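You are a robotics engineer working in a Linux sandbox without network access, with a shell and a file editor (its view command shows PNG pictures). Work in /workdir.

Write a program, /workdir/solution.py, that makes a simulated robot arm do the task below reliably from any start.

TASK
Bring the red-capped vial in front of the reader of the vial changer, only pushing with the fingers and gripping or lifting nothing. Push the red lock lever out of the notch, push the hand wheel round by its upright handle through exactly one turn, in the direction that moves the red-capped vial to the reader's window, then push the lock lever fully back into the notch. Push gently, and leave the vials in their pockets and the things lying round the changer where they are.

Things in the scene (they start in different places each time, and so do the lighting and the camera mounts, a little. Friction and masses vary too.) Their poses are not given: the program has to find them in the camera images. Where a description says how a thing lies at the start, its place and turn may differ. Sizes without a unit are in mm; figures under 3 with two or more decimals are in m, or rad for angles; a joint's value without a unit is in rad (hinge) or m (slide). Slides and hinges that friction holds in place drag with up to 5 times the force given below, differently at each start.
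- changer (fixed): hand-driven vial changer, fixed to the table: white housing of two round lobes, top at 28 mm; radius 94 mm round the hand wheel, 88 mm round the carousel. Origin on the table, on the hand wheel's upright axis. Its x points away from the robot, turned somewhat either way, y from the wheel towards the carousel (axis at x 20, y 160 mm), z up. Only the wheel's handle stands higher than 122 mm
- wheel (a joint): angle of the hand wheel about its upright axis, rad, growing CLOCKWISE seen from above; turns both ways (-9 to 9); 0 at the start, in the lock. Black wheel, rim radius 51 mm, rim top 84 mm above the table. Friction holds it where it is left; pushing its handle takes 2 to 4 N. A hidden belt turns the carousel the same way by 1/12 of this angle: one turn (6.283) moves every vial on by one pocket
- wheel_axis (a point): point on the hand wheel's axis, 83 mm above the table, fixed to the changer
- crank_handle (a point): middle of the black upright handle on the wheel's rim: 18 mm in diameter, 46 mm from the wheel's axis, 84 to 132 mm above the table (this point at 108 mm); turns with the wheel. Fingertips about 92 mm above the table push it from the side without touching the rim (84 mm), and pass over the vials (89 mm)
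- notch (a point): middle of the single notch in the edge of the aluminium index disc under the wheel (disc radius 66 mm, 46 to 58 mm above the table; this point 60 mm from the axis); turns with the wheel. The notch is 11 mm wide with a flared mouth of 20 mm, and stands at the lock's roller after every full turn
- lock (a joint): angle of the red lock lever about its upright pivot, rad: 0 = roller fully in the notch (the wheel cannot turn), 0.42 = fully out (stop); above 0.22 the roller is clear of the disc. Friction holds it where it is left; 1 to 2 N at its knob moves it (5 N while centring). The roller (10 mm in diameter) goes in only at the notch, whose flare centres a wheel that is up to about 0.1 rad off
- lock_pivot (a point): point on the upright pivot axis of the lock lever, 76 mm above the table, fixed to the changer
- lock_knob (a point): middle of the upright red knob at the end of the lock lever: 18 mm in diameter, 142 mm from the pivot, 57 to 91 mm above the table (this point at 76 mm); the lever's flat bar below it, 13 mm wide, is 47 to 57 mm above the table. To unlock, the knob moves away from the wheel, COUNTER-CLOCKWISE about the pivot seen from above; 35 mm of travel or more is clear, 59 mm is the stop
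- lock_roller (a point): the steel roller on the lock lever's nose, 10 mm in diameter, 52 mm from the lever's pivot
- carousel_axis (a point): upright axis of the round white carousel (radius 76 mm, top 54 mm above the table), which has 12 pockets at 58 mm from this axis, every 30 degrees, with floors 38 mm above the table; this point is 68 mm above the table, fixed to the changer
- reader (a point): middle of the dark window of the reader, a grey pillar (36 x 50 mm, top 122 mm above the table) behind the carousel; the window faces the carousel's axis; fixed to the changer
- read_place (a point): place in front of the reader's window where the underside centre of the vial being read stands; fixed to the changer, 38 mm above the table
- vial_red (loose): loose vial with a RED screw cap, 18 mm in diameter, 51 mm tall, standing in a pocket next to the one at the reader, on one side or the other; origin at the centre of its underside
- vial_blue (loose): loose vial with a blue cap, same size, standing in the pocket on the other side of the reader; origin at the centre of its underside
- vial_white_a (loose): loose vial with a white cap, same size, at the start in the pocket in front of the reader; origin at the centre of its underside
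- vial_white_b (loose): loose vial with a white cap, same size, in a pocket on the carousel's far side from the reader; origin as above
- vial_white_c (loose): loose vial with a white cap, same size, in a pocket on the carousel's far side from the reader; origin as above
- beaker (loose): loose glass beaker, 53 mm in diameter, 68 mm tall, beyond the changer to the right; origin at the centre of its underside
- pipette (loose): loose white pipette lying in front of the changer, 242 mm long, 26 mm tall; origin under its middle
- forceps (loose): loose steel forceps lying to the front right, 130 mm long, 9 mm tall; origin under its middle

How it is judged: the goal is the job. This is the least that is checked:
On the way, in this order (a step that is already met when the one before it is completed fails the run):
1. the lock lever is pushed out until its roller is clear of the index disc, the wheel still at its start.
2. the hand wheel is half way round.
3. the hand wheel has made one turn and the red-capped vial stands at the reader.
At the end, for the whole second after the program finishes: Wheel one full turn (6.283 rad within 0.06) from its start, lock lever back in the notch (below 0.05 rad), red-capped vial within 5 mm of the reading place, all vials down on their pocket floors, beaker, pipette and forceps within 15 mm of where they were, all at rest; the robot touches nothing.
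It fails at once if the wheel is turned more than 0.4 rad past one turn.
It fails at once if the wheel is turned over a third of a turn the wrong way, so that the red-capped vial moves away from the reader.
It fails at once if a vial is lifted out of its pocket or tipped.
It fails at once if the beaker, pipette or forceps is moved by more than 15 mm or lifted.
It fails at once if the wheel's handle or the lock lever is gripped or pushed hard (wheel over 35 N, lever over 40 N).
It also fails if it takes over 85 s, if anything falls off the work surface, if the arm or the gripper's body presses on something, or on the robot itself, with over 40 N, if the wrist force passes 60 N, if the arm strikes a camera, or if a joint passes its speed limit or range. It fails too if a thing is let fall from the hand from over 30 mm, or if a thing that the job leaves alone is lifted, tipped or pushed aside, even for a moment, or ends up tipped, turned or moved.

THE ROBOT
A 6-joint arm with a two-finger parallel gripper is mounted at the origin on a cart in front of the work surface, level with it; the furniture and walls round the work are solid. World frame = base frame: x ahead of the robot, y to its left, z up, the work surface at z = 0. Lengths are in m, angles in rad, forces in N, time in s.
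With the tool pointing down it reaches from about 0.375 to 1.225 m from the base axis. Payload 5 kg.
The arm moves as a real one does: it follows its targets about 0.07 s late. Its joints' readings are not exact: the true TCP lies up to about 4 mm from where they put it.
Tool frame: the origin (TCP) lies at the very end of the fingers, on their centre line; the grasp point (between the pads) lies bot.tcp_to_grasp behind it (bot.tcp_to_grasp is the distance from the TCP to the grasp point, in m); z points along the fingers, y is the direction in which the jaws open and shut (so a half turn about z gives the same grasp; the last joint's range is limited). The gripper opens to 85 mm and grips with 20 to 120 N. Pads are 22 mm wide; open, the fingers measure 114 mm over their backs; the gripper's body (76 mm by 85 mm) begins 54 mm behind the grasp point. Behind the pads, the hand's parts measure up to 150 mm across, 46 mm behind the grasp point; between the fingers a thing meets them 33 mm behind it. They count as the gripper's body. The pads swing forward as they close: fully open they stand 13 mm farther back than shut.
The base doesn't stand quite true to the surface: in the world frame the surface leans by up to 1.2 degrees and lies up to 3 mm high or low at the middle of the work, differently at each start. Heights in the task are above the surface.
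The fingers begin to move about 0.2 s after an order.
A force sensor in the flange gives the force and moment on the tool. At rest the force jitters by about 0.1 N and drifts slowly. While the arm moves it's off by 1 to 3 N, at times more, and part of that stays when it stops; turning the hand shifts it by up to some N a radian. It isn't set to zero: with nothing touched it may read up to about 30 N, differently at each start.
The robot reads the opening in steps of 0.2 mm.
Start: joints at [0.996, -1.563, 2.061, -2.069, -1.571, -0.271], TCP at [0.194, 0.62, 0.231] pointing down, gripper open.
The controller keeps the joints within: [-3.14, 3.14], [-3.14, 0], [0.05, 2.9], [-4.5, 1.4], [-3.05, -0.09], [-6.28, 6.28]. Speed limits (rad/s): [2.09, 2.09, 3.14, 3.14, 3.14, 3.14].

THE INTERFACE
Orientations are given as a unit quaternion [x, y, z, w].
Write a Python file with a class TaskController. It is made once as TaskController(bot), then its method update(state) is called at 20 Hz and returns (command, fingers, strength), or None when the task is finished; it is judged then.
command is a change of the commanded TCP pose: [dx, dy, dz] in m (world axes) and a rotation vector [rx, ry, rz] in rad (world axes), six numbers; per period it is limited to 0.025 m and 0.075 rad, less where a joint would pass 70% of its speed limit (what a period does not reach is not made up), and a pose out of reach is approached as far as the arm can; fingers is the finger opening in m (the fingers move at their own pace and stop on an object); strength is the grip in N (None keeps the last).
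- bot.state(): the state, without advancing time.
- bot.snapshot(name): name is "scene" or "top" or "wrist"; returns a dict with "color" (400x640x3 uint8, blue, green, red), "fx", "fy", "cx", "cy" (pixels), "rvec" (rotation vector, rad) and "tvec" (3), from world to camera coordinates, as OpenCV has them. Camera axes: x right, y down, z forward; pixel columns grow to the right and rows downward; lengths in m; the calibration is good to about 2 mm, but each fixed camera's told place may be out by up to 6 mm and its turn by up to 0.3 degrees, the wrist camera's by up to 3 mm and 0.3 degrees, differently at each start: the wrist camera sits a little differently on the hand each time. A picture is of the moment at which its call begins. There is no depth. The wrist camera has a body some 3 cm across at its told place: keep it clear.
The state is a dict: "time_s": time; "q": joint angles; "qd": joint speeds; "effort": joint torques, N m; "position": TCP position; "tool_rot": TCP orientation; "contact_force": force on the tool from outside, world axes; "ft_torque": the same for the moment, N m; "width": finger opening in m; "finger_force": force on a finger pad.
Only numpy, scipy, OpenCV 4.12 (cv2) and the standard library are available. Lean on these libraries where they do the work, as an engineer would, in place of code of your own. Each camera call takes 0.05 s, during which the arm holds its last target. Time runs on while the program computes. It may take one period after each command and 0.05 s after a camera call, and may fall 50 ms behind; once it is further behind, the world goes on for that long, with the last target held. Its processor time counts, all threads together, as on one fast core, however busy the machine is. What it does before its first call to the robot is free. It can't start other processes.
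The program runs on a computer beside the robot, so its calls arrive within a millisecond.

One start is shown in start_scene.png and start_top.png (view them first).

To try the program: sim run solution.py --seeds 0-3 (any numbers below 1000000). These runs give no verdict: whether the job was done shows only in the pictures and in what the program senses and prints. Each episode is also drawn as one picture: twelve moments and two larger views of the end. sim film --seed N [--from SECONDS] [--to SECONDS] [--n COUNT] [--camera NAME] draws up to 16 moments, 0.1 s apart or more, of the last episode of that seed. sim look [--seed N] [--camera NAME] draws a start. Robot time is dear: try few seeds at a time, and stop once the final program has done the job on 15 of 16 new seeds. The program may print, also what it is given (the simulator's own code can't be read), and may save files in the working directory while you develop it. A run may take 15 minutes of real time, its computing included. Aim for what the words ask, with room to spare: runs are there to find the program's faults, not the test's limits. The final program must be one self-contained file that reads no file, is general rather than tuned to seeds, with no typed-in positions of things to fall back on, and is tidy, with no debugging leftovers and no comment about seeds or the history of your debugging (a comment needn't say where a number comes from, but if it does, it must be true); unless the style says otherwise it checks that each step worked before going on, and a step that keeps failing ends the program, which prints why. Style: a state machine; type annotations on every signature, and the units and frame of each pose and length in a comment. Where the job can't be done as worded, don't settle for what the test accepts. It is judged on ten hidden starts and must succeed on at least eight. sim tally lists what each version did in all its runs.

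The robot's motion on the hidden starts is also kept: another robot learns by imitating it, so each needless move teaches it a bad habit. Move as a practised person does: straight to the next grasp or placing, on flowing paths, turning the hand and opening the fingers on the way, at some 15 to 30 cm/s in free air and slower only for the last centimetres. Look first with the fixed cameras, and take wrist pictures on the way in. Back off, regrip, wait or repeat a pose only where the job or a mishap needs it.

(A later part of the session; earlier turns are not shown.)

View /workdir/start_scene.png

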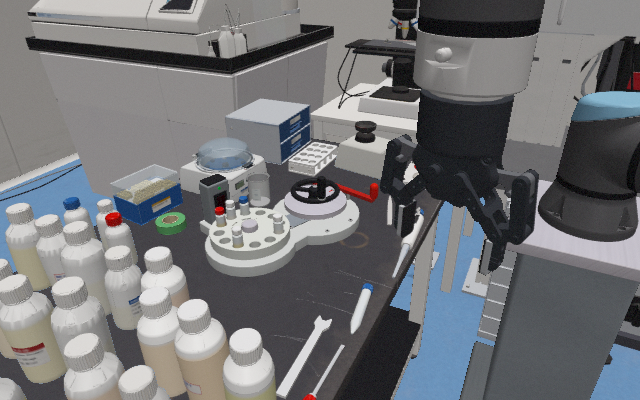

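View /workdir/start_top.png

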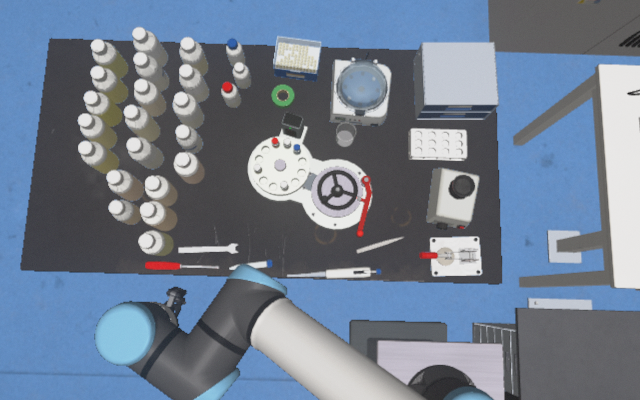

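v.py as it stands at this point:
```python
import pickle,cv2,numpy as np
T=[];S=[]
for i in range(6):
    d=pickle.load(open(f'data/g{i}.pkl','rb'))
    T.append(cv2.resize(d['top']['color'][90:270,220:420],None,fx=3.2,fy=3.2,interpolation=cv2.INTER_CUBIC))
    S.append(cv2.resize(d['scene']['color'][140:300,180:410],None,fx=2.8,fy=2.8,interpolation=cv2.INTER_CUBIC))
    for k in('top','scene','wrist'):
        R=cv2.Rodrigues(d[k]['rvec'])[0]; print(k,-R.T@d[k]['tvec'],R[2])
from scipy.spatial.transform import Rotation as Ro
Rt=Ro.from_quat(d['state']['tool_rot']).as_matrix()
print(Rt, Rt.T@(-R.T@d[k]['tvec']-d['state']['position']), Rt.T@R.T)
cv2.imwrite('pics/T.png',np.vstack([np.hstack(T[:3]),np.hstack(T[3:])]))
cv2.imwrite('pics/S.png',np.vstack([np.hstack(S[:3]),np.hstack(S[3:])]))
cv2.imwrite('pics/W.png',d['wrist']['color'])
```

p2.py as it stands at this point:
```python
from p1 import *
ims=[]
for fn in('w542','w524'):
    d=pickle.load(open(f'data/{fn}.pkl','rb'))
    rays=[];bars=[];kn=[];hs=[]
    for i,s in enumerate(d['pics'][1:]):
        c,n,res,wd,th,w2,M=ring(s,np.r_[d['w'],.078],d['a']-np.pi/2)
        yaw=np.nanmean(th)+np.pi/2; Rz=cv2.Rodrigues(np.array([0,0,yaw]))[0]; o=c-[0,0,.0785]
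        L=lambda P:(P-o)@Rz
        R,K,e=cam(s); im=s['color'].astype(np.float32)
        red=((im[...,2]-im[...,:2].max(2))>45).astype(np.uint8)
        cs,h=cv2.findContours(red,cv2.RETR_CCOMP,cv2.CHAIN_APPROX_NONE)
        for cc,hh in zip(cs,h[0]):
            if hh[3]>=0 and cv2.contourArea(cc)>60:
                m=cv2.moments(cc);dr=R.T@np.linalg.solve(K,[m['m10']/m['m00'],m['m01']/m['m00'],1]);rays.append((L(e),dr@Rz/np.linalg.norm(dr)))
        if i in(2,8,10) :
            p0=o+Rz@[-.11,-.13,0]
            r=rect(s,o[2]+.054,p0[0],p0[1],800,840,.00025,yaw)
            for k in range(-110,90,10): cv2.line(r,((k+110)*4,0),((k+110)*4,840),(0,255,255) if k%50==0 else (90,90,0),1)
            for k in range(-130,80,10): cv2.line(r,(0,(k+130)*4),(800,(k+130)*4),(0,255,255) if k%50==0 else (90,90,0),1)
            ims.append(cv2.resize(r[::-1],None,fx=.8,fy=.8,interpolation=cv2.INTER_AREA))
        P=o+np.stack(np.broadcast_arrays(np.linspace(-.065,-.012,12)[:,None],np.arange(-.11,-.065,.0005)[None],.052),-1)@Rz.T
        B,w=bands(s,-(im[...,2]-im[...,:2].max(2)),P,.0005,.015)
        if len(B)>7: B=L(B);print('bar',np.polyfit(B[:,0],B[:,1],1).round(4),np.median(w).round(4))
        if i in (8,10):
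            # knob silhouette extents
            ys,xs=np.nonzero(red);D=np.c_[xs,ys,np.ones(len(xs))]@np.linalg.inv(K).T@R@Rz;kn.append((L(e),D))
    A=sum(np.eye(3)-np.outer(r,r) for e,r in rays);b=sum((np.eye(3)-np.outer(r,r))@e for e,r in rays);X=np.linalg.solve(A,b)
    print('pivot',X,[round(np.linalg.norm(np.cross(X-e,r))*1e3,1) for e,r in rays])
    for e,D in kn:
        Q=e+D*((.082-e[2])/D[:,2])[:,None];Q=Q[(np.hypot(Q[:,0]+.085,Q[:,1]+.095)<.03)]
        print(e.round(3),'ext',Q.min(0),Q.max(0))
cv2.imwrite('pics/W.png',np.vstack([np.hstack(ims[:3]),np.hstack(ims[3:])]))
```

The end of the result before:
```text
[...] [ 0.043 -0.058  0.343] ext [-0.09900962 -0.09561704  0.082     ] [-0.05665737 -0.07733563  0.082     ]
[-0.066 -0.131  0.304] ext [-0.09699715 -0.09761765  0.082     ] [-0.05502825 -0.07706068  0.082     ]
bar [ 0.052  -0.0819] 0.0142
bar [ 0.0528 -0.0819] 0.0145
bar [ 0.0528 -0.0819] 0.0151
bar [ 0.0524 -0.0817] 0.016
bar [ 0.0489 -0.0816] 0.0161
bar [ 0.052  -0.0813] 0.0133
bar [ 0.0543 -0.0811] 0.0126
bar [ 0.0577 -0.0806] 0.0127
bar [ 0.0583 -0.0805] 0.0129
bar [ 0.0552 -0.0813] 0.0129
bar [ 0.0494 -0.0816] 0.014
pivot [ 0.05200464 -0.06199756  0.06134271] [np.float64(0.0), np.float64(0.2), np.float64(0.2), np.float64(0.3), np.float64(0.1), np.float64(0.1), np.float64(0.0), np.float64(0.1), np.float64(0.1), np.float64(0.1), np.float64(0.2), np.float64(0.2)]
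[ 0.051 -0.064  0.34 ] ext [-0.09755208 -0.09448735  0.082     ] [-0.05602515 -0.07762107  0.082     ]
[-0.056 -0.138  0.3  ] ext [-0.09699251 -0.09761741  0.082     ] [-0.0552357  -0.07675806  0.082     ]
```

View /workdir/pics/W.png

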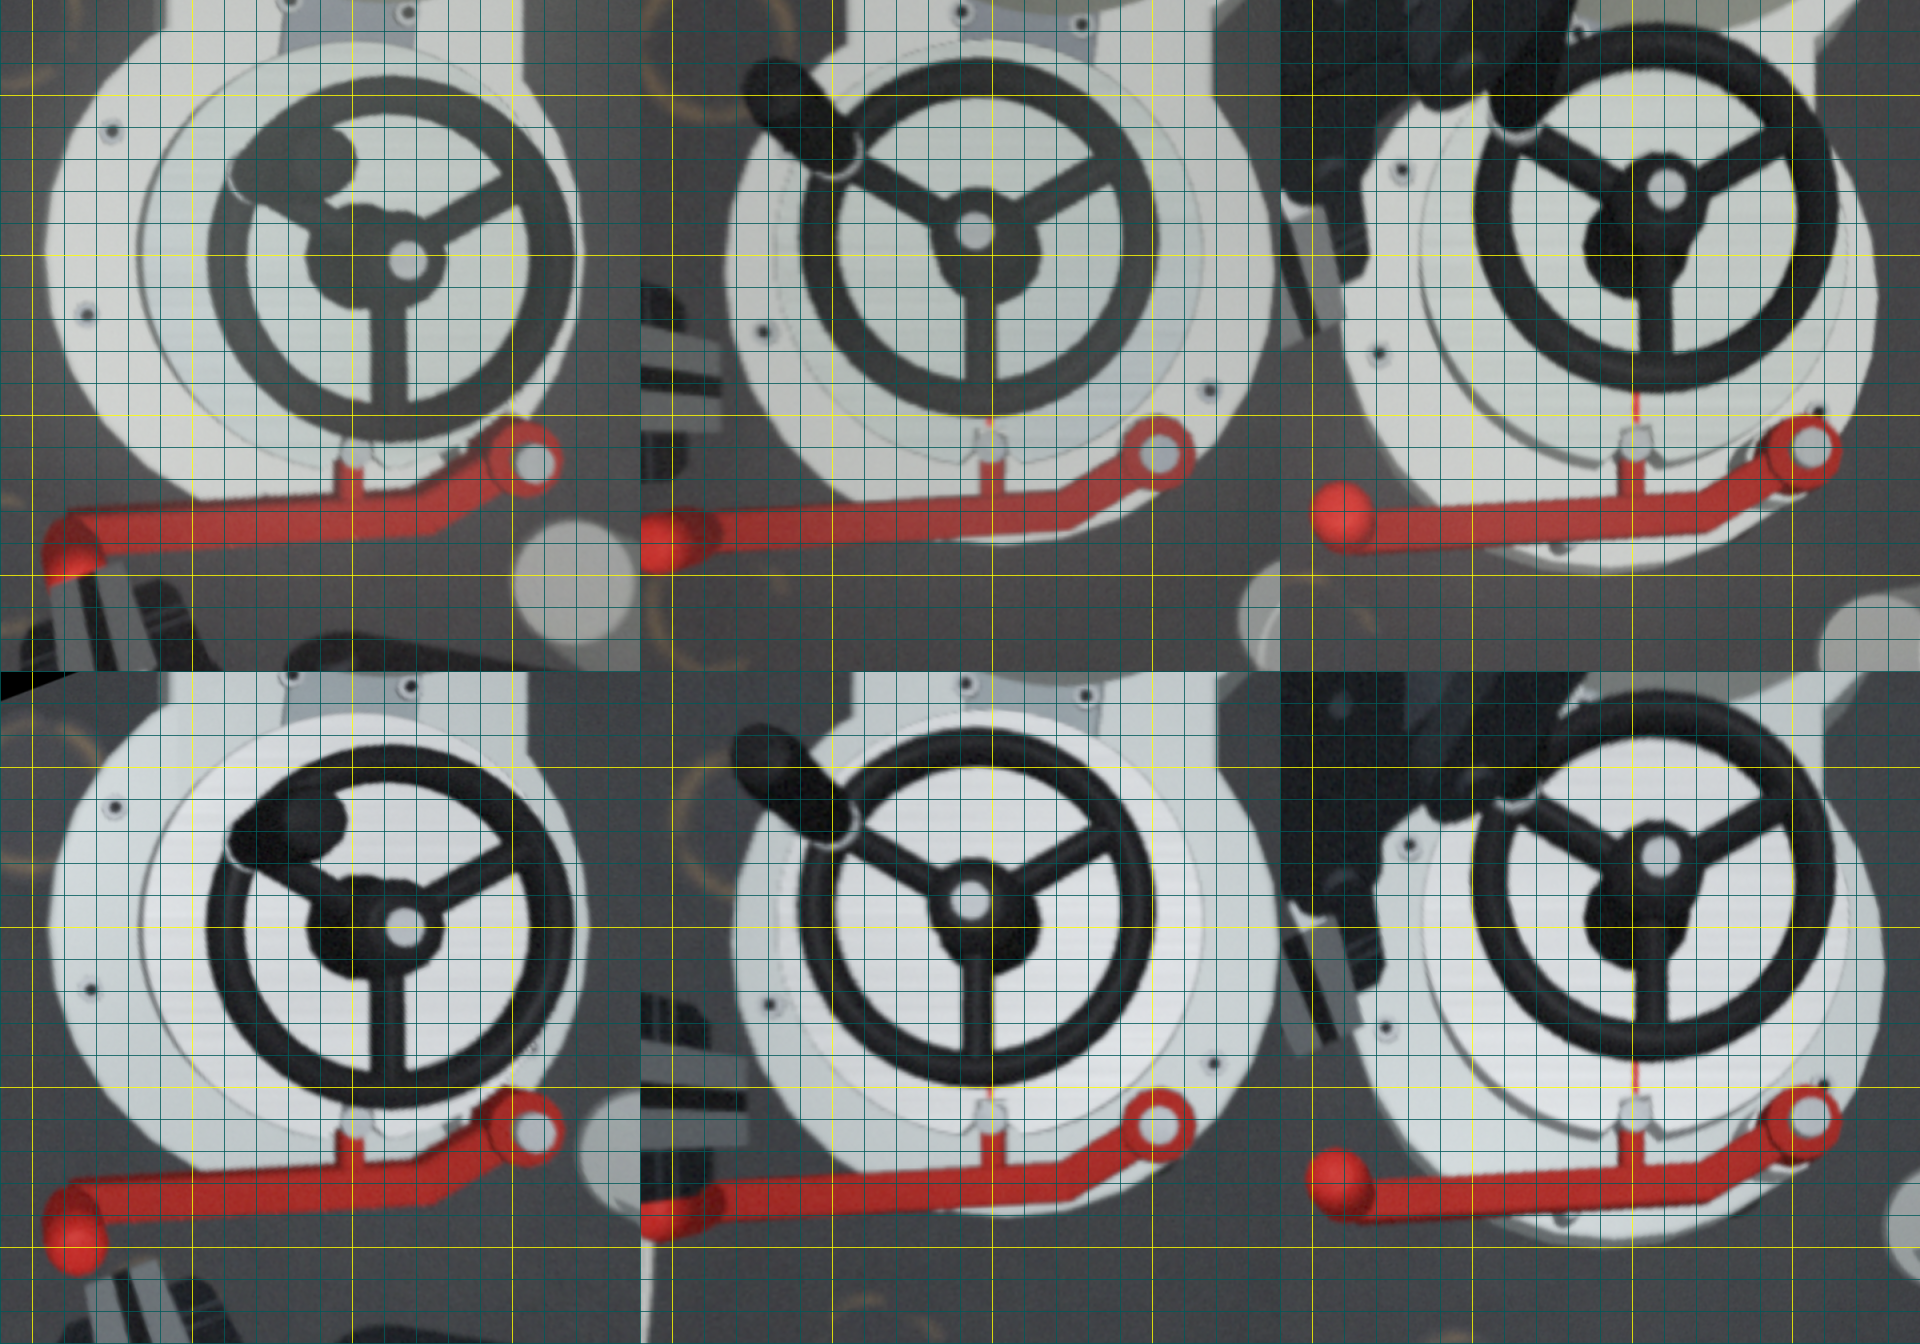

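```bash
cd /workdir; cat > solution.py <<'E'
"""Index the vial changer by one pocket, pushing only with the shut fingers.

The top camera finds the changer and the side on which the red cap stands; wrist
pictures taken under way refine that and measure the wheel and the lock lever.
The hand turns with what it pushes, so the flat side of the pads does not rub.

Units are m, rad, N and s. A pose is [x, y, z, yaw]: for the hand, the TCP and the
heading of the tool's x axis, fingers down. Poses are in the world frame or in the
changer frame (origin on the table on the wheel's axis, y towards the carousel,
z up), as noted. All angles here grow counter-clockwise seen from above.
"""
from collections import Counter, deque
from collections.abc import Callable, Generator
from dataclasses import dataclass
from enum import Enum, auto
from typing import Any

import cv2
import numpy as np
from scipy.ndimage import gaussian_filter1d
from scipy.optimize import least_squares
from scipy.spatial.transform import Rotation

Array = np.ndarray
TURN = 2 * np.pi

# Shape of the changer (m and rad, changer frame, wheel and lever in the lock).
RIM_RADIUS, RIM_WIDTH, RIM_Z, RIM_TOP = 0.046, 0.010, 0.079, 0.084
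SPOKE_WIDTH = 0.009
HANDLE_BEARING, HANDLE_TOP = np.radians(150), 0.132  # the handle ends one of 3 spokes
POST_RADIUS = 0.009  # of the handle and of the knob
PIVOT = np.array([0.052, -0.062])
KNOB_RADIUS, KNOB_BEARING, KNOB_TOP = 0.142, np.radians(190.1), 0.091  # about the pivot
BAR_ENDS = np.array([[0.012, -0.0813], [-0.066, -0.0858]])  # straight part of the lever
BAR_WIDTH, BAR_Z = 0.013, 0.052
CAROUSEL, CAROUSEL_RADIUS, CAROUSEL_Z = np.array([0.020, 0.160]), 0.076, 0.054
POCKET_RADIUS, POCKET_PITCH, CAP_Z = 0.058, TURN / 12, 0.087  # the reader is at bearing 0

# Where the top camera is searched for the wheel (m, world frame).
SEARCH_CENTRE, SEARCH_REACH = np.array([0.7, 0.2]), 0.45

# Pushing (m; heights in the changer frame).
PAD_HALF_WIDTH = 0.011
HANDLE_PUSH_Z, KNOB_PUSH_Z = 0.102, 0.067
RUN_UP = 0.018  # straight run before contact
BACK_OFF = 0.010  # straight run after contact
CLEARANCE = 0.015  # over things on the way
LEVER_OUT, LEVER_CLEAR, LEVER_IN = 0.35, 0.26, 0.03  # rad: aim, least accepted, most accepted
WHEEL_TOLERANCE = 0.03  # rad

# Motion (m/s, rad/s, m/s^2) and the controller's period (s) and step limits (m, rad).
FREE_SPEED, PUSH_SPEED, TOUCH_SPEED, SEAT_SPEED = 0.28, 0.08, 0.04, 0.008
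YAW_SPEED, ACCELERATION = 1.4, 0.7
PERIOD, MAX_SHIFT, MAX_YAW = 0.05, 0.024, 0.074

# Forces (N).
BUMP_FORCE, PUSH_FORCE, SEAT_FORCE, GRIP_FORCE = 15.0, 29.0, 4.0, 20.0

MIN_REDNESS = 35.0  # grey levels by which red exceeds green and blue on red things
MAX_TRIES = 3


class Failure(Exception):
    """The job cannot go on; the message says why."""


# ---------------------------------------------------------------- geometry

def heading(angle: float | Array) -> Array:
    """Unit xy vector(s) at the given angle(s)."""
    return np.stack([np.cos(angle), np.sin(angle)], axis=-1)


def at_height(xy: Array, z: float) -> Array:
    """Points (m) from their xy and a common z, in the same frame."""
    return np.concatenate([xy, np.full(xy.shape[:-1] + (1,), z)], axis=-1)


def nearest(angle: float, reference: float, period: float) -> float:
    """The angle, give or take whole periods, that is closest to the reference."""
    return angle + period * round((reference - angle) / period)


def to_world(frame: Array, points: Array) -> Array:
    """World points (m) from points in a frame, which is a world pose."""
    return frame[:3] + points @ Rotation.from_euler("z", frame[3]).as_matrix().T


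def hand_pose(state: dict[str, Any]) -> Array:
    """The hand's measured pose (world frame), yaw within half a turn."""
    x_axis = Rotation.from_quat(state["tool_rot"]).apply([1.0, 0.0, 0.0])
    return np.append(state["position"], np.arctan2(x_axis[1], x_axis[0]))


@dataclass(frozen=True)
class Crank:
    """An upright post on an arm that swings about an upright axis (changer frame)."""

    axis: Array  # xy, m
    radius: float  # axis to post, m
    bearing: float  # of the post at joint angle 0, rad
    push_z: float  # fingertip height for pushing, m
    top: float  # height of the post's top, m

    def post(self, angle: float) -> Array:
        """The post's xy (m) at a joint angle."""
        return self.axis + self.radius * heading(self.bearing + angle)

    def tangent(self, angle: float, sense: int) -> float:
        """Heading in which the post moves; sense is +1 for counter-clockwise, or -1."""
        return self.bearing + angle + sense * np.pi / 2

    def pose(self, angle: float, sense: int, yaw: float, gap: float = 0.0) -> Array:
        """Hand pose `gap` (m) behind the post, square to it, with yaw near the given."""
        tangent = self.tangent(angle, sense)
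        xy = self.post(angle) - (POST_RADIUS + PAD_HALF_WIDTH + gap) * heading(tangent)
        return np.array([*xy, self.push_z, nearest(tangent, yaw, np.pi)])

    def arc(self, start: float, end: float, sense: int, yaw: float) -> Array:
        """Hand poses that push the post between two joint angles, starting near `yaw`."""
        angles = np.linspace(start, end, 10 + int(abs(end - start) * self.radius / 0.0005))
        return np.array([self.pose(a, sense, yaw + a - start) for a in angles])

    def angle_at(self, xy: Array, sense: int, near: float) -> float:
        """Joint angle to which a hand with its TCP at xy (m) has pushed the post."""
        dx, dy = xy - self.axis
        lead = sense * np.arctan2(POST_RADIUS + PAD_HALF_WIDTH, self.radius)
        return nearest(np.arctan2(dy, dx) + lead - self.bearing, near, TURN)


WHEEL = Crank(np.zeros(2), RIM_RADIUS, HANDLE_BEARING, HANDLE_PUSH_Z, HANDLE_TOP)
LEVER = Crank(PIVOT, KNOB_RADIUS, KNOB_BEARING, KNOB_PUSH_Z, KNOB_TOP)


# ---------------------------------------------------------------- paths

def arc_length(path: Array) -> Array:
    """Distance (m) along a path of points or poses, from its start to each of them."""
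    return np.append(0.0, np.cumsum(np.linalg.norm(np.diff(path[:, :3], axis=0), axis=1)))


def resample(path: Array, along: Array, wanted: Array) -> Array:
    """Rows of a path, given at the parameter values `along`, at the `wanted` values."""
    return np.column_stack([np.interp(wanted, along, column) for column in path.T])


def rounded(start: Array, corners: list[Array], end: Array, blend: float) -> Array:
    """Poses 1 mm apart from pose to pose past corner points, cut by up to `blend` (m)."""
    points = np.array([start[:3], *corners, end[:3]])
    points = points[np.append(True, np.diff(arc_length(points)) > 1e-5)]
    u = np.linspace(0, 1, 30)[:, None]
    pieces = [points[:1]]
    for before, corner, after in zip(points, points[1:], points[2:]):
        a, b = (corner + (p - corner) * min(0.5, blend / np.linalg.norm(p - corner))
                for p in (before, after))
        pieces.append((1 - u) ** 2 * a + 2 * u * (1 - u) * corner + u ** 2 * b)
    curve = np.vstack([*pieces, points[-1:]])
    along = arc_length(curve)
    share = np.linspace(0, 1, 3 + int(along[-1] / 0.001))
    yaw = start[3] + (end[3] - start[3]) * share
    return np.column_stack([resample(curve, along, share * along[-1]), yaw])


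def over(start: Array, end: Array, things: list[tuple[Array, float, float]]) -> list[Array]:
    """Corners of a taut line between two points that passes over upright cylinders.

    Each thing is (xy, radius, top); all in m, changer frame.
    """
    length = max(float(np.linalg.norm(end[:2] - start[:2])), 1e-6)
    forward = (end[:2] - start[:2]) / length
    marks = [(length, end[2])]  # (distance along the line, height)
    for xy, radius, top in things:
        middle = (xy - start[:2]) @ forward
        aside = np.linalg.norm(xy - start[:2] - middle * forward)
        half = np.sqrt(max((radius + PAD_HALF_WIDTH + 0.8 * BACK_OFF) ** 2 - aside ** 2, 0.0))
        if half > 0 and -half < middle < length + half:
            marks += [(np.clip(middle + side * (half + CLEARANCE), 1e-7, length - 1e-7),
                       top + CLEARANCE) for side in (-1, 1)]
    corners, (s, z) = [start[:3]], (0.0, start[2])
    while s < length:
        s, z = max((m for m in marks if m[0] > s), key=lambda m: (m[1] - z) / (m[0] - s))
        corners.append(np.append(start[:2] + s * forward, z))
    return corners


def timed(path: Array, speed: float | Array, first: float = 0.0, last: float = 0.0) -> Array:
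    """One pose per period along a path, within speed (m/s), yaw and acceleration limits.

    `first` and `last` are the speeds (m/s) at its ends.
    """
    step = np.diff(arc_length(path))
    direction = np.diff(path[:, :3], axis=0) / step[:, None]
    bend = np.linalg.norm(np.diff(direction, axis=0), axis=1) / step[1:]
    twist = np.abs(np.diff(path[:, 3])) / step
    v = np.full(len(path), speed)
    v[1:] = np.minimum(v[1:], YAW_SPEED / (twist + 1e-9))
    v[1:-1] = np.minimum(v[1:-1], np.sqrt(ACCELERATION / (bend + 1e-9)))
    v[0], v[-1] = min(v[0], first), min(v[-1], last)
    gain = 2 * ACCELERATION * arc_length(path)
    v = np.sqrt(np.minimum(np.minimum.accumulate(v ** 2 - gain) + gain,
                           np.minimum.accumulate((v ** 2 + gain)[::-1])[::-1] - gain).clip(0))
    times = np.append(0.0, np.cumsum(2 * step / (v[1:] + v[:-1])))
    periods = max(1, round(times[-1] / PERIOD))
    return resample(path, times, np.linspace(0, times[-1], periods + 1)[1:])


def index_at(poses: Array, to_go: float) -> int:
    """Index of the first pose that is at most `to_go` (m) from the end of the path."""
    along = arc_length(poses)
    return int(np.searchsorted(along, along[-1] - to_go))


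# ---------------------------------------------------------------- vision

class Picture:
    """A calibrated picture that is read at world points (m)."""

    def __init__(self, shot: dict[str, Any]) -> None:
        rotation = cv2.Rodrigues(np.asarray(shot["rvec"], float))[0]
        lens = np.array([[shot["fx"], 0, shot["cx"]], [0, shot["fy"], shot["cy"]], [0, 0, 1]])
        self.projection = lens @ rotation
        self.eye = -rotation.T @ np.ravel(shot["tvec"])  # m, world frame
        blue, green, red = cv2.split(shot["color"].astype(np.float32))
        self.grey = (blue + green + red) / 3
        self.redness = red - np.maximum(blue, green)

    def read(self, layer: Array, points: Array) -> Array:
        """A layer's values at a 2-D grid of world points; NaN outside the picture."""
        rays = (points - self.eye) @ self.projection.T
        pixels = (rays[..., :2] / rays[..., 2:]).astype(np.float32)
        return cv2.remap(layer, pixels, None, cv2.INTER_LINEAR, borderValue=np.nan)

    def dark_bands(self, layer: Array, lines: Array, width: float) -> tuple[Array, Array]:
        """Where scan lines (rows of world points) cross a dark band `width` (m) wide.

        Returns the indices of the lines that do, and the band's middle on each as
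        a share of the line's length.
        """
        slope = np.nan_to_num(gaussian_filter1d(self.read(layer, lines), 1.5, axis=1, order=1))
        index = np.arange(slope.shape[1])
        edges, strength = [], np.inf
        for edge in (-slope, slope):
            weight = edge.clip(0) ** 2 * (abs(index - edge.argmax(axis=1)[:, None]) <= 4)
            edges.append(weight @ index / (weight.sum(axis=1) + 1e-9))
            strength = np.minimum(strength, edge.max(axis=1))
        seen = (edges[1] - edges[0]) * np.linalg.norm(lines[:, 1] - lines[:, 0], axis=1)
        good = (seen > 0.75 * width) & (seen < 1.5 * width)
        good &= strength > max(1.5, 0.4 * np.percentile(strength, 85))
        return np.flatnonzero(good), (edges[0] + edges[1])[good] / 2 / index[-1]


def square(reach: float, step: float) -> Array:
    """Grid of xy offsets (m) out to `reach` either way."""
    ticks = step * np.arange(-round(reach / step), round(reach / step) + 1)
    return np.stack(np.meshgrid(ticks, ticks), axis=-1)


def find_rim(picture: Picture, around: Array, reach: float) -> Array | None:
    """Centre of the wheel's rim within `reach` (m) of a guess (both m, world frame)."""
    step, disc = 0.002, 0.064
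    grid = at_height(around[:2] + square(reach + disc, step), around[2])
    bright = abs(np.linalg.norm(square(disc, step), axis=-1) - RIM_RADIUS) > RIM_WIDTH / 2
    match = cv2.matchTemplate(np.nan_to_num(picture.read(picture.grey, grid)),
                              bright.astype(np.float32), cv2.TM_CCOEFF)
    column, row = cv2.minMaxLoc(match)[3]
    centre = grid[row + len(bright) // 2, column + len(bright) // 2]

    radii = RIM_RADIUS + np.linspace(-0.014, 0.014, 57)
    fan = at_height(heading(np.linspace(0, TURN, 90, endpoint=False))[:, None] * radii[:, None], 0)
    for _ in range(3):
        lines = centre + fan
        rows, share = picture.dark_bands(picture.grey, lines, RIM_WIDTH)
        if len(rows) < 35:
            return None
        rays = lines[rows, 0] + share[:, None] * (lines[rows, -1] - lines[rows, 0]) - picture.eye

        def misfit(c: Array) -> Array:
            hits = picture.eye + rays * ((c[2] - picture.eye[2]) / rays[:, 2:])
            return np.linalg.norm(hits[:, :2] - c[:2], axis=1) - RIM_RADIUS

        fit = least_squares(misfit, centre, loss="cauchy", f_scale=0.0005, x_scale=0.01,
                            max_nfev=15)
        centre = fit.x
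    return centre if np.median(abs(fit.fun)) < 0.0006 else None


def find_spokes(picture: Picture, centre: Array, near: float) -> float | None:
    """World bearing of the spoke nearest to `near`, from the rim's centre (m, world)."""
    radii = np.linspace(0.021, 0.035, 8)
    sweep = np.linspace(0, TURN, 180, endpoint=False)
    rings = picture.read(picture.grey, centre + at_height(radii[:, None, None] * heading(sweep), 0))
    folded = np.nan_to_num(rings).reshape(-1, len(sweep) // 3).mean(axis=0)
    rough = nearest(sweep[gaussian_filter1d(folded, 3, mode="wrap").argmin()], near, TURN / 3)

    across = np.linspace(-0.012, 0.012, 49)
    offsets = []
    for spoke in rough + np.arange(3) * TURN / 3:
        xy = radii[:, None, None] * heading(spoke) + across[:, None] * heading(spoke + np.pi / 2)
        rows, share = picture.dark_bands(picture.grey, centre + at_height(xy, 0), SPOKE_WIDTH)
        if len(rows) >= 4:
            offsets.append(np.median(np.arctan2(across[0] + share * np.ptp(across), radii[rows])))
    if len(offsets) < 2 or np.ptp(offsets) > 0.07:
        return None
    return rough + float(np.mean(offsets))


def find_lever(picture: Picture, frame: Array) -> float | None:
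    """The lever's joint angle, given the changer's world pose as this picture has it."""
    bar = np.linspace(*BAR_ENDS, 27) - PIVOT
    sweep = np.linspace(-0.2, 0.62, 165)
    bearings = np.arctan2(bar[:, 1], bar[:, 0])[:, None] + sweep
    xy = PIVOT + np.linalg.norm(bar, axis=1)[:, None, None] * heading(bearings)
    lines = to_world(frame, at_height(xy, BAR_Z))
    _, share = picture.dark_bands(-picture.redness, lines, BAR_WIDTH)
    return sweep[0] + float(np.median(share)) * np.ptp(sweep) if len(share) >= 5 else None


def find_changer(picture: Picture) -> Array | None:
    """The changer's world pose from a picture that shows all of it."""
    centre = find_rim(picture, np.append(SEARCH_CENTRE, RIM_Z), SEARCH_REACH)
    if centre is None:
        return None
    # From afar the rim's size tells little about its height: keep it over the table.
    centre = picture.eye + (centre - picture.eye) * (RIM_Z - picture.eye[2]) / (
        centre[2] - picture.eye[2])
    patch = square(CAROUSEL_RADIUS, 0.008)
    carousel = at_height(CAROUSEL + patch[np.linalg.norm(patch, axis=-1) < CAROUSEL_RADIUS],
                         CAROUSEL_Z)
    yaws = np.linspace(-1.0, 1.0, 41)
    places = np.array([to_world(np.array([*centre[:2], 0, yaw]), carousel) for yaw in yaws])
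    rough = yaws[np.nan_to_num(picture.read(picture.grey, places)).mean(axis=1).argmax()]
    spoke = find_spokes(picture, centre, rough + HANDLE_BEARING)
    return None if spoke is None else np.array([*centre[:2], 0, spoke - HANDLE_BEARING])


def red_pocket(picture: Picture, frame: Array) -> int | None:
    """Pocket of the red cap, counter-clockwise from the reader's: -1, 0 or 1."""
    redness = {}
    for pocket in (-1, 0, 1):
        cap = CAROUSEL + POCKET_RADIUS * heading(pocket * POCKET_PITCH) + square(0.005, 0.001)
        redness[pocket] = picture.read(picture.redness, to_world(frame, at_height(cap, CAP_Z))).mean()
    red = [pocket for pocket, value in redness.items() if value > MIN_REDNESS]
    return red[0] if len(red) == 1 else None


class ChangerEstimate:
    """The changer's world pose from wrist pictures.

    An error in the camera's mounting shifts each sighting by an offset that turns
    with the hand, so sightings at different hand yaws tell the two apart.
    """

    MOUNT_WEIGHT = 0.3  # scatter of one sighting over that of the mounting

    def __init__(self, rough: Array) -> None:
        self.frame = rough.copy()  # world pose
        self.mount = np.zeros(2)  # m, along the hand's heading and to its left
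        self.sightings: list[Array] = []  # rim centre (m, world frame) and hand yaw
        self.yaws: list[float] = []

    def add_centre(self, centre: Array, hand_yaw: float) -> None:
        """Take in the rim's centre (m, world frame) as seen at a world yaw of the hand."""
        self.sightings.append(np.append(centre, hand_yaw))
        seen = np.array(self.sightings)
        rows = [np.hstack([np.eye(2), heading(yaw + np.array([0, np.pi / 2])).T])
                for yaw in seen[:, 3]]
        prior = np.hstack([np.zeros((2, 2)), self.MOUNT_WEIGHT * np.eye(2)])
        fit = np.linalg.lstsq(np.vstack([*rows, prior]), np.append(seen[:, :2], [0, 0]))[0]
        self.frame[:3] = *fit[:2], seen[:, 2].mean() - RIM_Z
        self.mount = fit[2:]

    def add_yaw(self, yaw: float) -> None:
        """Take in the changer's world yaw as told by the wheel at its start."""
        self.yaws.append(yaw)
        self.frame[3] = np.mean(self.yaws)

    def as_seen(self, hand_yaw: float) -> Array:
        """The world pose at which the wrist camera sees the changer at this hand yaw."""
        shift = self.mount @ heading(hand_yaw + np.array([0, np.pi / 2]))
        return self.frame + np.append(shift, [0, 0])


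# ---------------------------------------------------------------- the task

class State(Enum):
    LOCATE = auto()
    APPROACH = auto()
    UNLOCK = auto()
    TO_HANDLE = auto()
    TURN = auto()
    TO_KNOB = auto()
    LOCK = auto()
    WITHDRAW = auto()
    DONE = auto()


# A state yields one hand pose (changer frame) per period and returns the next state.
Step = Generator[Array, None, State]
Motion = Generator[Array, None, None]


class TaskController:
    def __init__(self, bot: Any) -> None:
        self.bot = bot
        self.sensed = bot.state()
        self.sent = hand_pose(self.sensed)  # commanded pose, world frame
        self.pose = self.sent.copy()  # commanded pose, changer frame
        self.frame = np.zeros(4)  # changer's world pose as moved in; eases to the estimate
        self.top_frame = np.zeros(4)  # changer's world pose as the top camera has it
        self.changer = ChangerEstimate(self.frame)
        self.forces: deque[Array] = deque([self.sensed["contact_force"]], maxlen=4)
        self.zero_force = self.forces[0]  # N, world frame
        self.wheel = self.lever = 0.0  # joint angles as last known, rad
        self.goal = 0.0  # wheel angle that brings the red cap to the reader, rad
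        self.sense = 1  # of the push on the wheel
        self.away = np.zeros(3)  # unit vector away from the post being pushed, changer frame
        self.tries: Counter[str] = Counter()
        self.state = State.LOCATE
        self.motion = self.run()

    def update(self, state: dict[str, Any]) -> tuple[Array, float, float] | None:
        self.sensed = state
        self.forces.append(state["contact_force"])
        pose = next(self.motion, None)
        if pose is None:
            return None
        self.pose = pose
        self.frame += 0.3 * (self.changer.frame - self.frame)
        step = np.append(to_world(self.frame, pose[:3]), pose[3] + self.frame[3]) - self.sent
        step /= max(1.0, np.linalg.norm(step[:3]) / MAX_SHIFT, abs(step[3]) / MAX_YAW)
        self.sent += step
        return np.array([*step[:3], 0.0, 0.0, step[3]]), 0.0, GRIP_FORCE

    def run(self) -> Motion:
        states: dict[State, Callable[[], Step]] = {
            State.LOCATE: self.locate, State.APPROACH: self.approach,
            State.UNLOCK: self.unlock, State.TO_HANDLE: self.to_handle,
            State.TURN: self.turn, State.TO_KNOB: self.to_knob,
            State.LOCK: self.lock, State.WITHDRAW: self.withdraw}
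        try:
            while self.state is not State.DONE:
                self.state = yield from states[self.state]()
            print("Done: the red-capped vial is at the reader and the wheel is locked.")
        except Failure as failure:
            print(f"Gave up in {self.state.name}: {failure}.")
            if self.away.any():
                yield from self.way_out()

    def retry(self, reason: str) -> None:
        """Count a mishap; one that keeps happening ends the program."""
        self.tries[reason] += 1
        if self.tries[reason] >= MAX_TRIES:
            raise Failure(reason)
        print(f"Trying again: {reason}.")

    # ---- sensing

    def tare(self) -> None:
        self.zero_force = np.mean(self.forces, axis=0)

    def force(self) -> Array:
        """Force on the hand since the last tare (N, world frame)."""
        return self.sensed["contact_force"] - self.zero_force

    def resistance(self) -> float:
        """Force (N) with which the post being pushed pushes back."""
        back = self.pose[3] + self.frame[3]
        along = self.force()[:2] @ heading(back)
        return float(along * np.sign(self.away[:2] @ heading(self.pose[3])))

    def wrist_picture(self) -> tuple[Picture, Array]:
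        """A wrist picture and the hand's world pose at that moment."""
        hand = hand_pose(self.bot.state())
        return Picture(self.bot.snapshot("wrist")), hand

    def see_wheel(self, near: float) -> tuple[float | None, Array]:
        """The wheel's angle within 60 degrees of `near`, if seen, and the hand's world pose.

        Also refines the changer's pose.
        """
        picture, hand = self.wrist_picture()
        frame = self.changer.as_seen(hand[3])
        centre = find_rim(picture, frame[:3] + [0, 0, RIM_Z], 0.026)
        if centre is None:
            return None, hand
        self.changer.add_centre(centre, hand[3])
        spoke = find_spokes(picture, centre, frame[3] + HANDLE_BEARING + near)
        return (None if spoke is None else spoke - HANDLE_BEARING - frame[3]), hand

    def see_changer(self) -> None:
        """Refine the changer's pose, yaw included, while the wheel is at its start."""
        angle, _ = self.see_wheel(0.0)
        if angle is not None:
            self.changer.add_yaw(self.changer.frame[3] + angle)

    def see_lever(self) -> float | None:
        picture, hand = self.wrist_picture()
        return find_lever(picture, self.changer.as_seen(hand[3]))

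    def insist(self, look: Callable[[], float | None], what: str) -> Generator[Array, None, float]:
        """The result of a look, holding still to repeat it if it shows nothing."""
        while (angle := look()) is None:
            self.retry(f"{what} cannot be seen")
            yield from [self.pose] * 3
        return angle

    # ---- moving

    def follow(self, poses: Array, limit: float) -> Motion:
        """Go through poses (changer frame), giving up at a force over `limit` (N)."""
        for pose in poses:
            if np.linalg.norm(self.force()) > limit:
                raise Failure(f"the hand met more than {limit:.0f} N")
            yield pose

    def way_to(self, crank: Crank, angle: float, sense: int, yaw: float) -> Array:
        """Timed poses (changer frame) from the post last pushed to just behind another."""
        things = [(WHEEL.axis, RIM_RADIUS + RIM_WIDTH / 2, RIM_TOP),
                  (WHEEL.post(self.wheel), POST_RADIUS, WHEEL.top),
                  (LEVER.post(self.lever), POST_RADIUS, LEVER.top)]
        corners = over(self.pose[:3] + BACK_OFF * self.away,
                       crank.pose(angle, sense, yaw, RUN_UP), things)
        path = rounded(self.pose, corners, crank.pose(angle, sense, yaw), 0.03)
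        return self.run_in(path)

    @staticmethod
    def run_in(path: Array) -> Array:
        """Timed poses along a path through free air that ends in a soft touch."""
        along = arc_length(path)
        speed = np.interp(along[-1] - along, [0.005, 0.08], [TOUCH_SPEED, FREE_SPEED])
        return timed(path, speed, last=TOUCH_SPEED)

    def way_out(self) -> Array:
        """Timed poses (changer frame) back from the post last pushed and up clear of it."""
        corner = self.pose[:3] + BACK_OFF * self.away
        end = np.array([*corner[:2], self.pose[2] + 0.05, self.pose[3]])
        return timed(rounded(self.pose, [corner], end, BACK_OFF), FREE_SPEED)

    def push(self, crank: Crank, sense: int, poses: Array) -> Motion:
        """Push a post through poses (changer frame), keeping track of the way back."""
        for pose in self.follow(poses, PUSH_FORCE):
            tangent = crank.tangent(crank.angle_at(pose[:2], sense, 0.0), sense)
            self.away = np.append(-heading(tangent), 0.0)
            yield pose

    def handle_yaw(self) -> float:
        """Hand yaw (changer frame) to start the turn with: camera ahead, and the turn
        centred in the last joint's range."""
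        return nearest(WHEEL.tangent(0.0, self.sense), -self.goal / 2, TURN)

    # ---- states

    def locate(self) -> Step:
        """Find the changer and the way to turn it with the top camera."""
        while True:
            picture = Picture(self.bot.snapshot("top"))
            frame = find_changer(picture)
            pocket = None if frame is None else red_pocket(picture, frame)
            if pocket:
                break
            self.retry("no changer with a red cap beside its reader is in sight")
            yield self.pose
        self.sense = -pocket
        self.goal = self.sense * TURN
        self.top_frame, self.frame, self.changer = frame, frame.copy(), ChangerEstimate(frame)
        offset = Rotation.from_euler("z", -frame[3]).apply(self.sent[:3] - frame[:3])
        self.pose = np.append(offset, self.sent[3] - frame[3])
        return State.APPROACH

    def approach(self) -> Step:
        """Come down behind the knob, looking at the wheel on the way."""
        yaw = self.handle_yaw()
        entry = LEVER.pose(0.0, 1, yaw, RUN_UP)[:3]
        view = LEVER.pose(0.0, 1, yaw, 0.04)[:3] + [0, 0, 0.085]
        poses = self.run_in(rounded(self.pose, [view, entry], LEVER.pose(0.0, 1, yaw), 0.08))
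        first, second, last = (index_at(poses, to_go) for to_go in (0.115, 0.07, 0.01))
        yield from self.follow(poses[:first], BUMP_FORCE)
        self.see_changer()
        yield from self.follow(poses[first:second], BUMP_FORCE)
        self.see_changer()
        while not self.changer.yaws:
            self.retry("the wrist camera does not find the wheel")
            yield from [self.pose] * 3
            self.see_changer()
        yield from self.follow(poses[second:last], BUMP_FORCE)
        self.tare()
        yield from self.push(LEVER, 1, poses[last:])
        return State.UNLOCK

    def unlock(self) -> Step:
        """Swing the lever out, short of its stop, and see that it is clear."""
        start, end, speed = 0.0, LEVER_OUT, TOUCH_SPEED
        while True:
            path = LEVER.arc(start, end, 1, self.pose[3])
            yield from self.push(LEVER, 1, timed(path, PUSH_SPEED, first=speed))
            self.lever = yield from self.insist(self.see_lever, "the lever")
            if self.lever > LEVER_CLEAR:
                return State.TO_HANDLE
            self.retry("the lever is not clear of the disc")
            start, end, speed = end, end + min(LEVER_OUT - self.lever, 0.08), 0.0

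    def to_handle(self) -> Step:
        """Go behind the handle, with a last look at the wheel before the first touch."""
        untouched = self.wheel == 0.0
        yaw = self.handle_yaw() if untouched else self.pose[3]
        poses = self.way_to(WHEEL, self.wheel, self.sense, yaw)
        leave, look, last = 4, index_at(poses, 0.035), index_at(poses, 0.01)
        yield from poses[:leave]
        yield from self.follow(poses[leave:look], PUSH_FORCE)
        if untouched:
            self.see_changer()
        yield from self.follow(poses[look:last], BUMP_FORCE)
        self.tare()
        yield from self.push(WHEEL, self.sense, poses[last:])
        return State.TURN

    def turn(self) -> Step:
        """Push the handle round; pictures on the way tell where the hand has to stop."""
        angle, lead, speed = self.wheel, 0.0, TOUCH_SPEED  # lead of the wheel on the model
        for to_go in (4.5, 2.5, 0.6):
            end = self.goal - self.sense * to_go
            if self.sense * (end - angle) < 0.1:
                continue
            path = WHEEL.arc(angle, end, self.sense, self.pose[3])
            yield from self.push(WHEEL, self.sense, timed(path, PUSH_SPEED, speed, PUSH_SPEED))
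            angle, speed = end, PUSH_SPEED
            seen, hand = self.see_wheel(angle)
            if seen is not None:
                frame = self.changer.frame
                xy = Rotation.from_euler("z", -frame[3]).apply(hand[:3] - frame[:3])[:2]
                lead = seen - WHEEL.angle_at(xy, self.sense, angle)
                if abs(lead) > 0.3:
                    raise Failure("the wheel does not follow the hand")
        path = WHEEL.arc(angle, self.goal - lead, self.sense, self.pose[3])
        yield from self.push(WHEEL, self.sense, timed(path, PUSH_SPEED, first=speed))
        self.wheel = self.goal
        return State.TO_KNOB

    def to_knob(self) -> Step:
        """Go to the knob's outer side, checking the wheel and the red cap on the way."""
        poses = self.way_to(LEVER, self.lever, -1, self.pose[3])
        leave, look, last = 3, index_at(poses, 0.07), index_at(poses, 0.01)
        yield from poses[:leave]
        self.wheel = yield from self.insist(lambda: self.see_wheel(self.goal)[0], "the wheel")
        if abs(self.goal - self.wheel) > WHEEL_TOLERANCE:
            self.retry("the wheel is not at one full turn")
            self.sense = 1 if self.goal > self.wheel else -1
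            return State.TO_HANDLE
        yield from self.follow(poses[leave:look], PUSH_FORCE)
        while red_pocket(Picture(self.bot.snapshot("top")), self.top_frame) != 0:
            self.retry("the red cap is not at the reader")
            yield self.pose
        yield from self.follow(poses[look:last], BUMP_FORCE)
        self.tare()
        yield from self.push(LEVER, -1, poses[last:])
        return State.LOCK

    def lock(self) -> Step:
        """Swing the lever in, then creep on until it is felt to be at the notch's bottom."""
        seat = 0.015  # rad either side of the lever's zero
        path = LEVER.arc(max(self.lever, 2 * seat), seat, -1, self.pose[3])
        speed = np.interp(arc_length(path)[-1] - arc_length(path), [0, 0.015],
                          [SEAT_SPEED, PUSH_SPEED])
        drag = []
        for pose in self.push(LEVER, -1, timed(path, speed, TOUCH_SPEED, SEAT_SPEED)):
            yield pose
            drag.append(self.resistance())
        path = LEVER.arc(seat, -seat, -1, self.pose[3])
        for pose in self.push(LEVER, -1, timed(path, SEAT_SPEED, first=SEAT_SPEED)):
            yield pose
            if self.resistance() > np.median(drag) + SEAT_FORCE * (1 + self.tries[State.LOCK.name]):
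                break
        return State.WITHDRAW

    def withdraw(self) -> Step:
        """Lift the hand clear and see that the lever is in."""
        yield from self.way_out()
        self.away = np.zeros(3)
        self.lever = yield from self.insist(self.see_lever, "the lever")
        if self.lever < LEVER_IN:
            return State.DONE
        self.retry("the lever is not fully in the notch")
        return State.TO_KNOB
E
cat > devtail.py <<'E'

import pickle as _pk, time as _t
_Base=TaskController
class _Bot:
    def __init__(s,b): s.b=b; s.pics=[]
    def state(s): return s.b.state()
    def snapshot(s,n):
        st=s.b.state(); p=s.b.snapshot(n); s.pics.append(dict(p,name=n,state=st)); return p
class TaskController(_Base):
    def __init__(s,bot):
        s.log=[]; super().__init__(_Bot(bot))
    def see_wheel(s,near):
        t=_t.process_time(); r=super().see_wheel(near)
        print(f"{s.sensed['time_s']:.2f} {s.state.name} wheel near {near:.3f} ->",None if r[0] is None else round(r[0],4),(s.changer.frame*1e3).round(1),(s.changer.mount*1e3).round(1),f"{(_t.process_time()-t)*1e3:.0f}ms"); return r
    def see_lever(s):
        r=super().see_lever(); print(f"{s.sensed['time_s']:.2f} {s.state.name} lever",r); return r
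    def update(s,st):
        r=super().update(st)
        s.log.append(dict(st,S=s.state.name,sent=s.sent.copy(),pose=s.pose.copy(),F=s.force(),frame=s.frame.copy()))
        if r is None:
            fn='/workdir/data/r_%d_%d.pkl'%(s.top_frame[0]*1e3,s.top_frame[1]*1e3)
            out={}
            for l in s.log: out[l['S']]=max(out.get(l['S'],0),round(float(np.linalg.norm(l['F'])),1))
            print(fn,'top',s.top_frame.round(3),'goal',round(s.goal,2),out,'q6',[round(f(l['q'][5] for l in s.log),2) for f in(min,max)])
            _pk.dump(dict(log=s.log,pics=s.bot.pics),open(fn,'wb'))
        return r
E
cat > off.py <<'E'
import pickle,time,numpy as np
from solution import *
for i in range(6):
    d=pickle.load(open(f'data/g{i}.pkl','rb'));t=time.process_time();p=Picture(d['top']);f=find_changer(p);print(f,red_pocket(p,f),time.process_time()-t)
for fn in('w542','w524'):
    d=pickle.load(open(f'data/{fn}.pkl','rb'));f=find_changer(Picture(d['top']))
    for s in d['pics']:
        t=time.process_time();p=Picture(s);c=find_rim(p,f[:3]+[0,0,RIM_Z],.026)
        if c is None: print(None);continue
        a=find_spokes(p,c,f[3]+HANDLE_BEARING);t=time.process_time()-t
        print(c.round(4),a and a-HANDLE_BEARING,a and find_lever(p,np.r_[c-[0,0,RIM_Z],a-HANDLE_BEARING]),round(t,3))
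E
python off.py
```

```text
[0.54194608 0.24826829 0.         0.24500584] -1 0.09528933700000008
[0.50133147 0.26781795 0.         0.14363163] 1 0.062512868
[0.52293152 0.25108472 0.         0.01803506] 1 0.056785788000000004
[ 0.55806656  0.23175213  0.         -0.00906124] -1 0.05724781600000006
[ 0.53942175  0.27153421  0.         -0.09689212] 1 0.05272884000000011
[ 0.49057262  0.29035842  0.         -0.37066177] -1 0.06447571400000007
None
[0.5451 0.2348 0.0781] None None 0.017
[0.5443 0.2354 0.0779] 0.25590612654757683 0.027061959394029916 0.023
[0.5443 0.2358 0.0776] 0.2530814127562655 0.01679554417729276 0.022
[0.5441 0.236  0.0775] 0.2527074922645651 0.02119687515873192 0.023
[0.5442 0.2361 0.0782] 0.2520832546224887 0.022824855529280375 0.021
[0.5426 0.2364 0.0788] 0.25243623634218926 0.030592845671355756 0.022
[0.5423 0.2369 0.0794] 0.2534291333221348 0.025151998148194965 0.024
[0.5417 0.2389 0.0797] 0.2492195278570959 0.0009618169685808031 0.023
[0.5421 0.2397 0.0798] 0.24762016018266753 -0.004710395187898342 0.025
[0.544  0.2416 0.0789] 0.24569573519607246 -0.010559675342659253 0.023
[0.5453 0.2422 0.0785] 0.2445787902031742 -0.0095142227104619 0.022
[0.548  0.2402 0.079 ] 0.24777697707093305 0.003681549162326908 0.022
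[0.5488 0.2391 0.0795] 0.25049289728340973 0.01556196645346436 0.024
None
[0.5196 0.2457 0.0813] 0.021791662908889897 None 0.014
[0.5186 0.2468 0.0814] 0.023648799277335986 0.003239068192456257 0.015
[0.5183 0.2473 0.0813] 0.025601463845738248 -0.00025764215193835316 0.013
[0.5183 0.2474 0.0811] 0.022032805080903106 0.001069598892408652 0.013
[0.5185 0.2476 0.0815] 0.021481491947509035 0.0011579576134754799 0.011
[0.5172 0.2467 0.0819] 0.0249307412018136 -0.0014316100931231202 0.012
[0.5168 0.2466 0.0823] 0.02619346397707023 -0.0042065026085922885 0.014
[0.5149 0.2477 0.0828] 0.025781681467626605 -0.008721302639085354 0.014
[0.5146 0.2484 0.0831] 0.02490576055191074 -0.011108589346262604 0.015
[0.515  0.2503 0.0832] 0.02387375650783463 -0.017017760203881876 0.015
[0.5156 0.2509 0.0833] 0.023719699400643002 -0.01827610230580351 0.016
[0.5179 0.251  0.0833] 0.024166319243821732 -0.007614824350850952 0.015
[0.519  0.2506 0.0836] 0.024099292781304626 -0.004582757112499225 0.018
```

```bash
cd /workdir; python - <<'E'
s=open('solution.py').read()
a=s.index('def find_lever');b=s.index('def find_changer')
s=s[:a]+'''def find_lever(picture: Picture, frame: Array) -> float | None:
    """The lever's joint angle from the direction of its bar, given the changer's world pose."""
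    bar = np.linspace(*BAR_ENDS, 40) - PIVOT
    radii, bearings = np.linalg.norm(bar, axis=1), np.arctan2(bar[:, 1], bar[:, 0])
    sweep = np.linspace(-0.25, 0.67, 185)
    xy = PIVOT + radii[:, None, None] * heading(bearings[:, None] + sweep)
    rows, share = picture.dark_bands(-picture.redness, to_world(frame, at_height(xy, BAR_Z)),
                                     BAR_WIDTH)
    if len(rows) < 12:
        return None
    x, y = radii[rows] * heading(bearings[rows] + sweep[0] + share * np.ptp(sweep)).T
    dx, dy = BAR_ENDS[0] - BAR_ENDS[1]
    return float(np.arctan(siegelslopes(y, x).slope) - np.arctan(dy / dx))


'''+s[b:]
s=s.replace("import Rotation\n","import Rotation\nfrom scipy.stats import siegelslopes\n")
open('solution.py','w').write(s)
E
python off.py | tail -28; cat solution.py devtail.py > dev.py; sim run dev.py --seeds 0-1
```

```text
None
[0.5451 0.2348 0.0781] None None 0.02
[0.5443 0.2354 0.0779] 0.25590612654757683 0.006793638973317279 0.017
[0.5443 0.2358 0.0776] 0.2530814127562655 0.001999084760196189 0.016
[0.5441 0.236  0.0775] 0.2527074922645651 0.0011389777538790558 0.019
[0.5442 0.2361 0.0782] 0.2520832546224887 0.004324562828847932 0.017
[0.5426 0.2364 0.0788] 0.25243623634218926 0.006949161387546643 0.016
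[0.5423 0.2369 0.0794] 0.2534291333221348 0.006677284422073479 0.017
[0.5417 0.2389 0.0797] 0.2492195278570959 0.002399101339572919 0.02
[0.5421 0.2397 0.0798] 0.24762016018266753 0.003148462650897965 0.016
[0.544  0.2416 0.0789] 0.24569573519607246 0.0014284169769173405 0.019
[0.5453 0.2422 0.0785] 0.2445787902031742 0.001610892731149255 0.015
[0.548  0.2402 0.079 ] 0.24777697707093305 0.0037292858303121096 0.016
[0.5488 0.2391 0.0795] 0.25049289728340973 -0.0010996444626421575 0.019
None
[0.5196 0.2457 0.0813] 0.021791662908889897 None 0.017
[0.5186 0.2468 0.0814] 0.023648799277335986 -0.0010730880959042843 0.016
[0.5183 0.2473 0.0813] 0.025601463845738248 -0.0030784605012418725 0.019
[0.5183 0.2474 0.0811] 0.022032805080903106 -1.665139961540274e-07 0.016
[0.5185 0.2476 0.0815] 0.021481491947509035 0.0011519775759889703 0.016
[0.5172 0.2467 0.0819] 0.0249307412018136 -0.00586839373766436 0.018
[0.5168 0.2466 0.0823] 0.02619346397707023 -0.007475184546380624 0.015
[0.5149 0.2477 0.0828] 0.025781681467626605 -0.005862939570958792 0.019
[0.5146 0.2484 0.0831] 0.02490576055191074 -0.0029723196403471652 0.015
[0.515  0.2503 0.0832] 0.02387375650783463 -0.0005419124892236463 0.021
[0.5156 0.2509 0.0833] 0.023719699400643002 -0.0005787297421822601 0.021
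[0.5179 0.251  0.0833] 0.024166319243821732 -0.0005218789202902363 0.018
[0.519  0.2506 0.0836] 0.024099292781304626 -0.0028382080281689967 0.02
seed 0: ran (15.0 s)
  peaks (forces smoothed over 0.04 s; joint_speed as a share of its limit): {'wrist_N': 6.04, 'joint_speed': 0.63}
  printed:
    1.90 APPROACH wheel near 0.000 -> 0.007 [518.8 246.6   2.6  18. ] [0. 0.] 31ms
    2.30 APPROACH wheel near 0.000 -> -0.0015 [518.5 246.7   2.5  25. ] [ 0.1 -0.1] 24ms
    3.80 UNLOCK lever 0.3570145516720634
    4.55 TO_HANDLE wheel near 0.000 -> 0.0005 [518.5 247.8   2.6  24.3] [-0.9  0.2] 29ms
    6.45 TURN wheel near -1.783 -> -1.6901 [517.8 248.6   3.   24.4] [-1.7 -0.4] 30ms
    7.95 TURN wheel near -3.783 -> -3.6817 [517.8 248.6   3.3  24.4] [-1.7 -0.5] 30ms
    9.35 TURN wheel near -5.683 -> -5.5832 [517.8 248.6   3.3  24.4] [-1.7 -0.5] 30ms
    10.05 TO_KNOB wheel near -6.283 -> -6.2753 [517.8 248.6   3.3  24.4] [-1.8 -0.5] 23ms
    13.65 WITHDRAW lever 0.002527793000702279
    Done: the red-capped vial is at the reader and the wheel is locked.
    /workdir/data/r_522_251.pkl top [0.523 0.251 0.    0.018] goal -6.28 {'APPROACH': 4.5, 'UNLOCK': 5.7, 'TO_HANDLE': 3.8, 'TURN': 10.8, 'TO_KNOB': 5.6, 'LOCK': 6.2, 'WITHDRAW': 5.6, 'DONE': 2.0} q6 [np.float64(-2.22), np.float64(5.37)]
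seed 1: ran (16.3 s)
  peaks (forces smoothed over 0.04 s; joint_speed as a share of its limit): {'wrist_N': 6.61, 'joint_speed': 0.48}
  printed:
    2.00 APPROACH wheel near 0.000 -> 0.0038 [545.5 241.9  -0.8 245. ] [-0.  0.] 28ms
    2.40 APPROACH wheel near 0.000 -> -0.0037 [545.8 241.9  -0.6 248.8] [-0.3 -0. ] 23ms
    3.90 UNLOCK lever 0.31708317522698326
    5.40 TO_HANDLE wheel near 0.000 -> 0.0029 [ 5.450e+02  2.385e+02 -2.000e-01  2.470e+02] [-1.7  3. ] 26ms
    7.30 TURN wheel near 1.783 -> 1.6581 [5.454e+02 2.381e+02 1.000e-01 2.479e+02] [-2.2  2.8] 29ms
    8.80 TURN wheel near 3.783 -> 3.6957 [5.455e+02 2.382e+02 5.000e-01 2.479e+02] [-2.2  2.6] 26ms
    10.20 TURN wheel near 5.683 -> 5.609 [545.5 238.1   0.6 247.9] [-2.2  2.7] 28ms
    10.85 TO_KNOB wheel near 6.283 -> 6.2583 [5.455e+02 2.381e+02 5.000e-01 2.479e+02] [-2.2  2.8] 27ms
    14.95 WITHDRAW lever -0.007811159956555326
    Done: the red-capped vial is at the reader and the wheel is locked.
    /workdir/data/r_541_248.pkl top [0.542 0.248 0.    0.245] goal 6.28 {'APPROACH': 10.9, 'UNLOCK': 7.1, 'TO_HANDLE': 6.0, 'TURN': 14.2, 'TO_KNOB': 6.0, 'LOCK': 7.0, 'WITHDRAW': 5.4, 'DONE': 1.1} q6 [np.float64(-5.63), np.float64(2.02)]
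seed 0 drawn, picture: /workdir/pics/film_10_0.png
seed 1 drawn, picture: /workdir/pics/film_10_1.png
2 run
```

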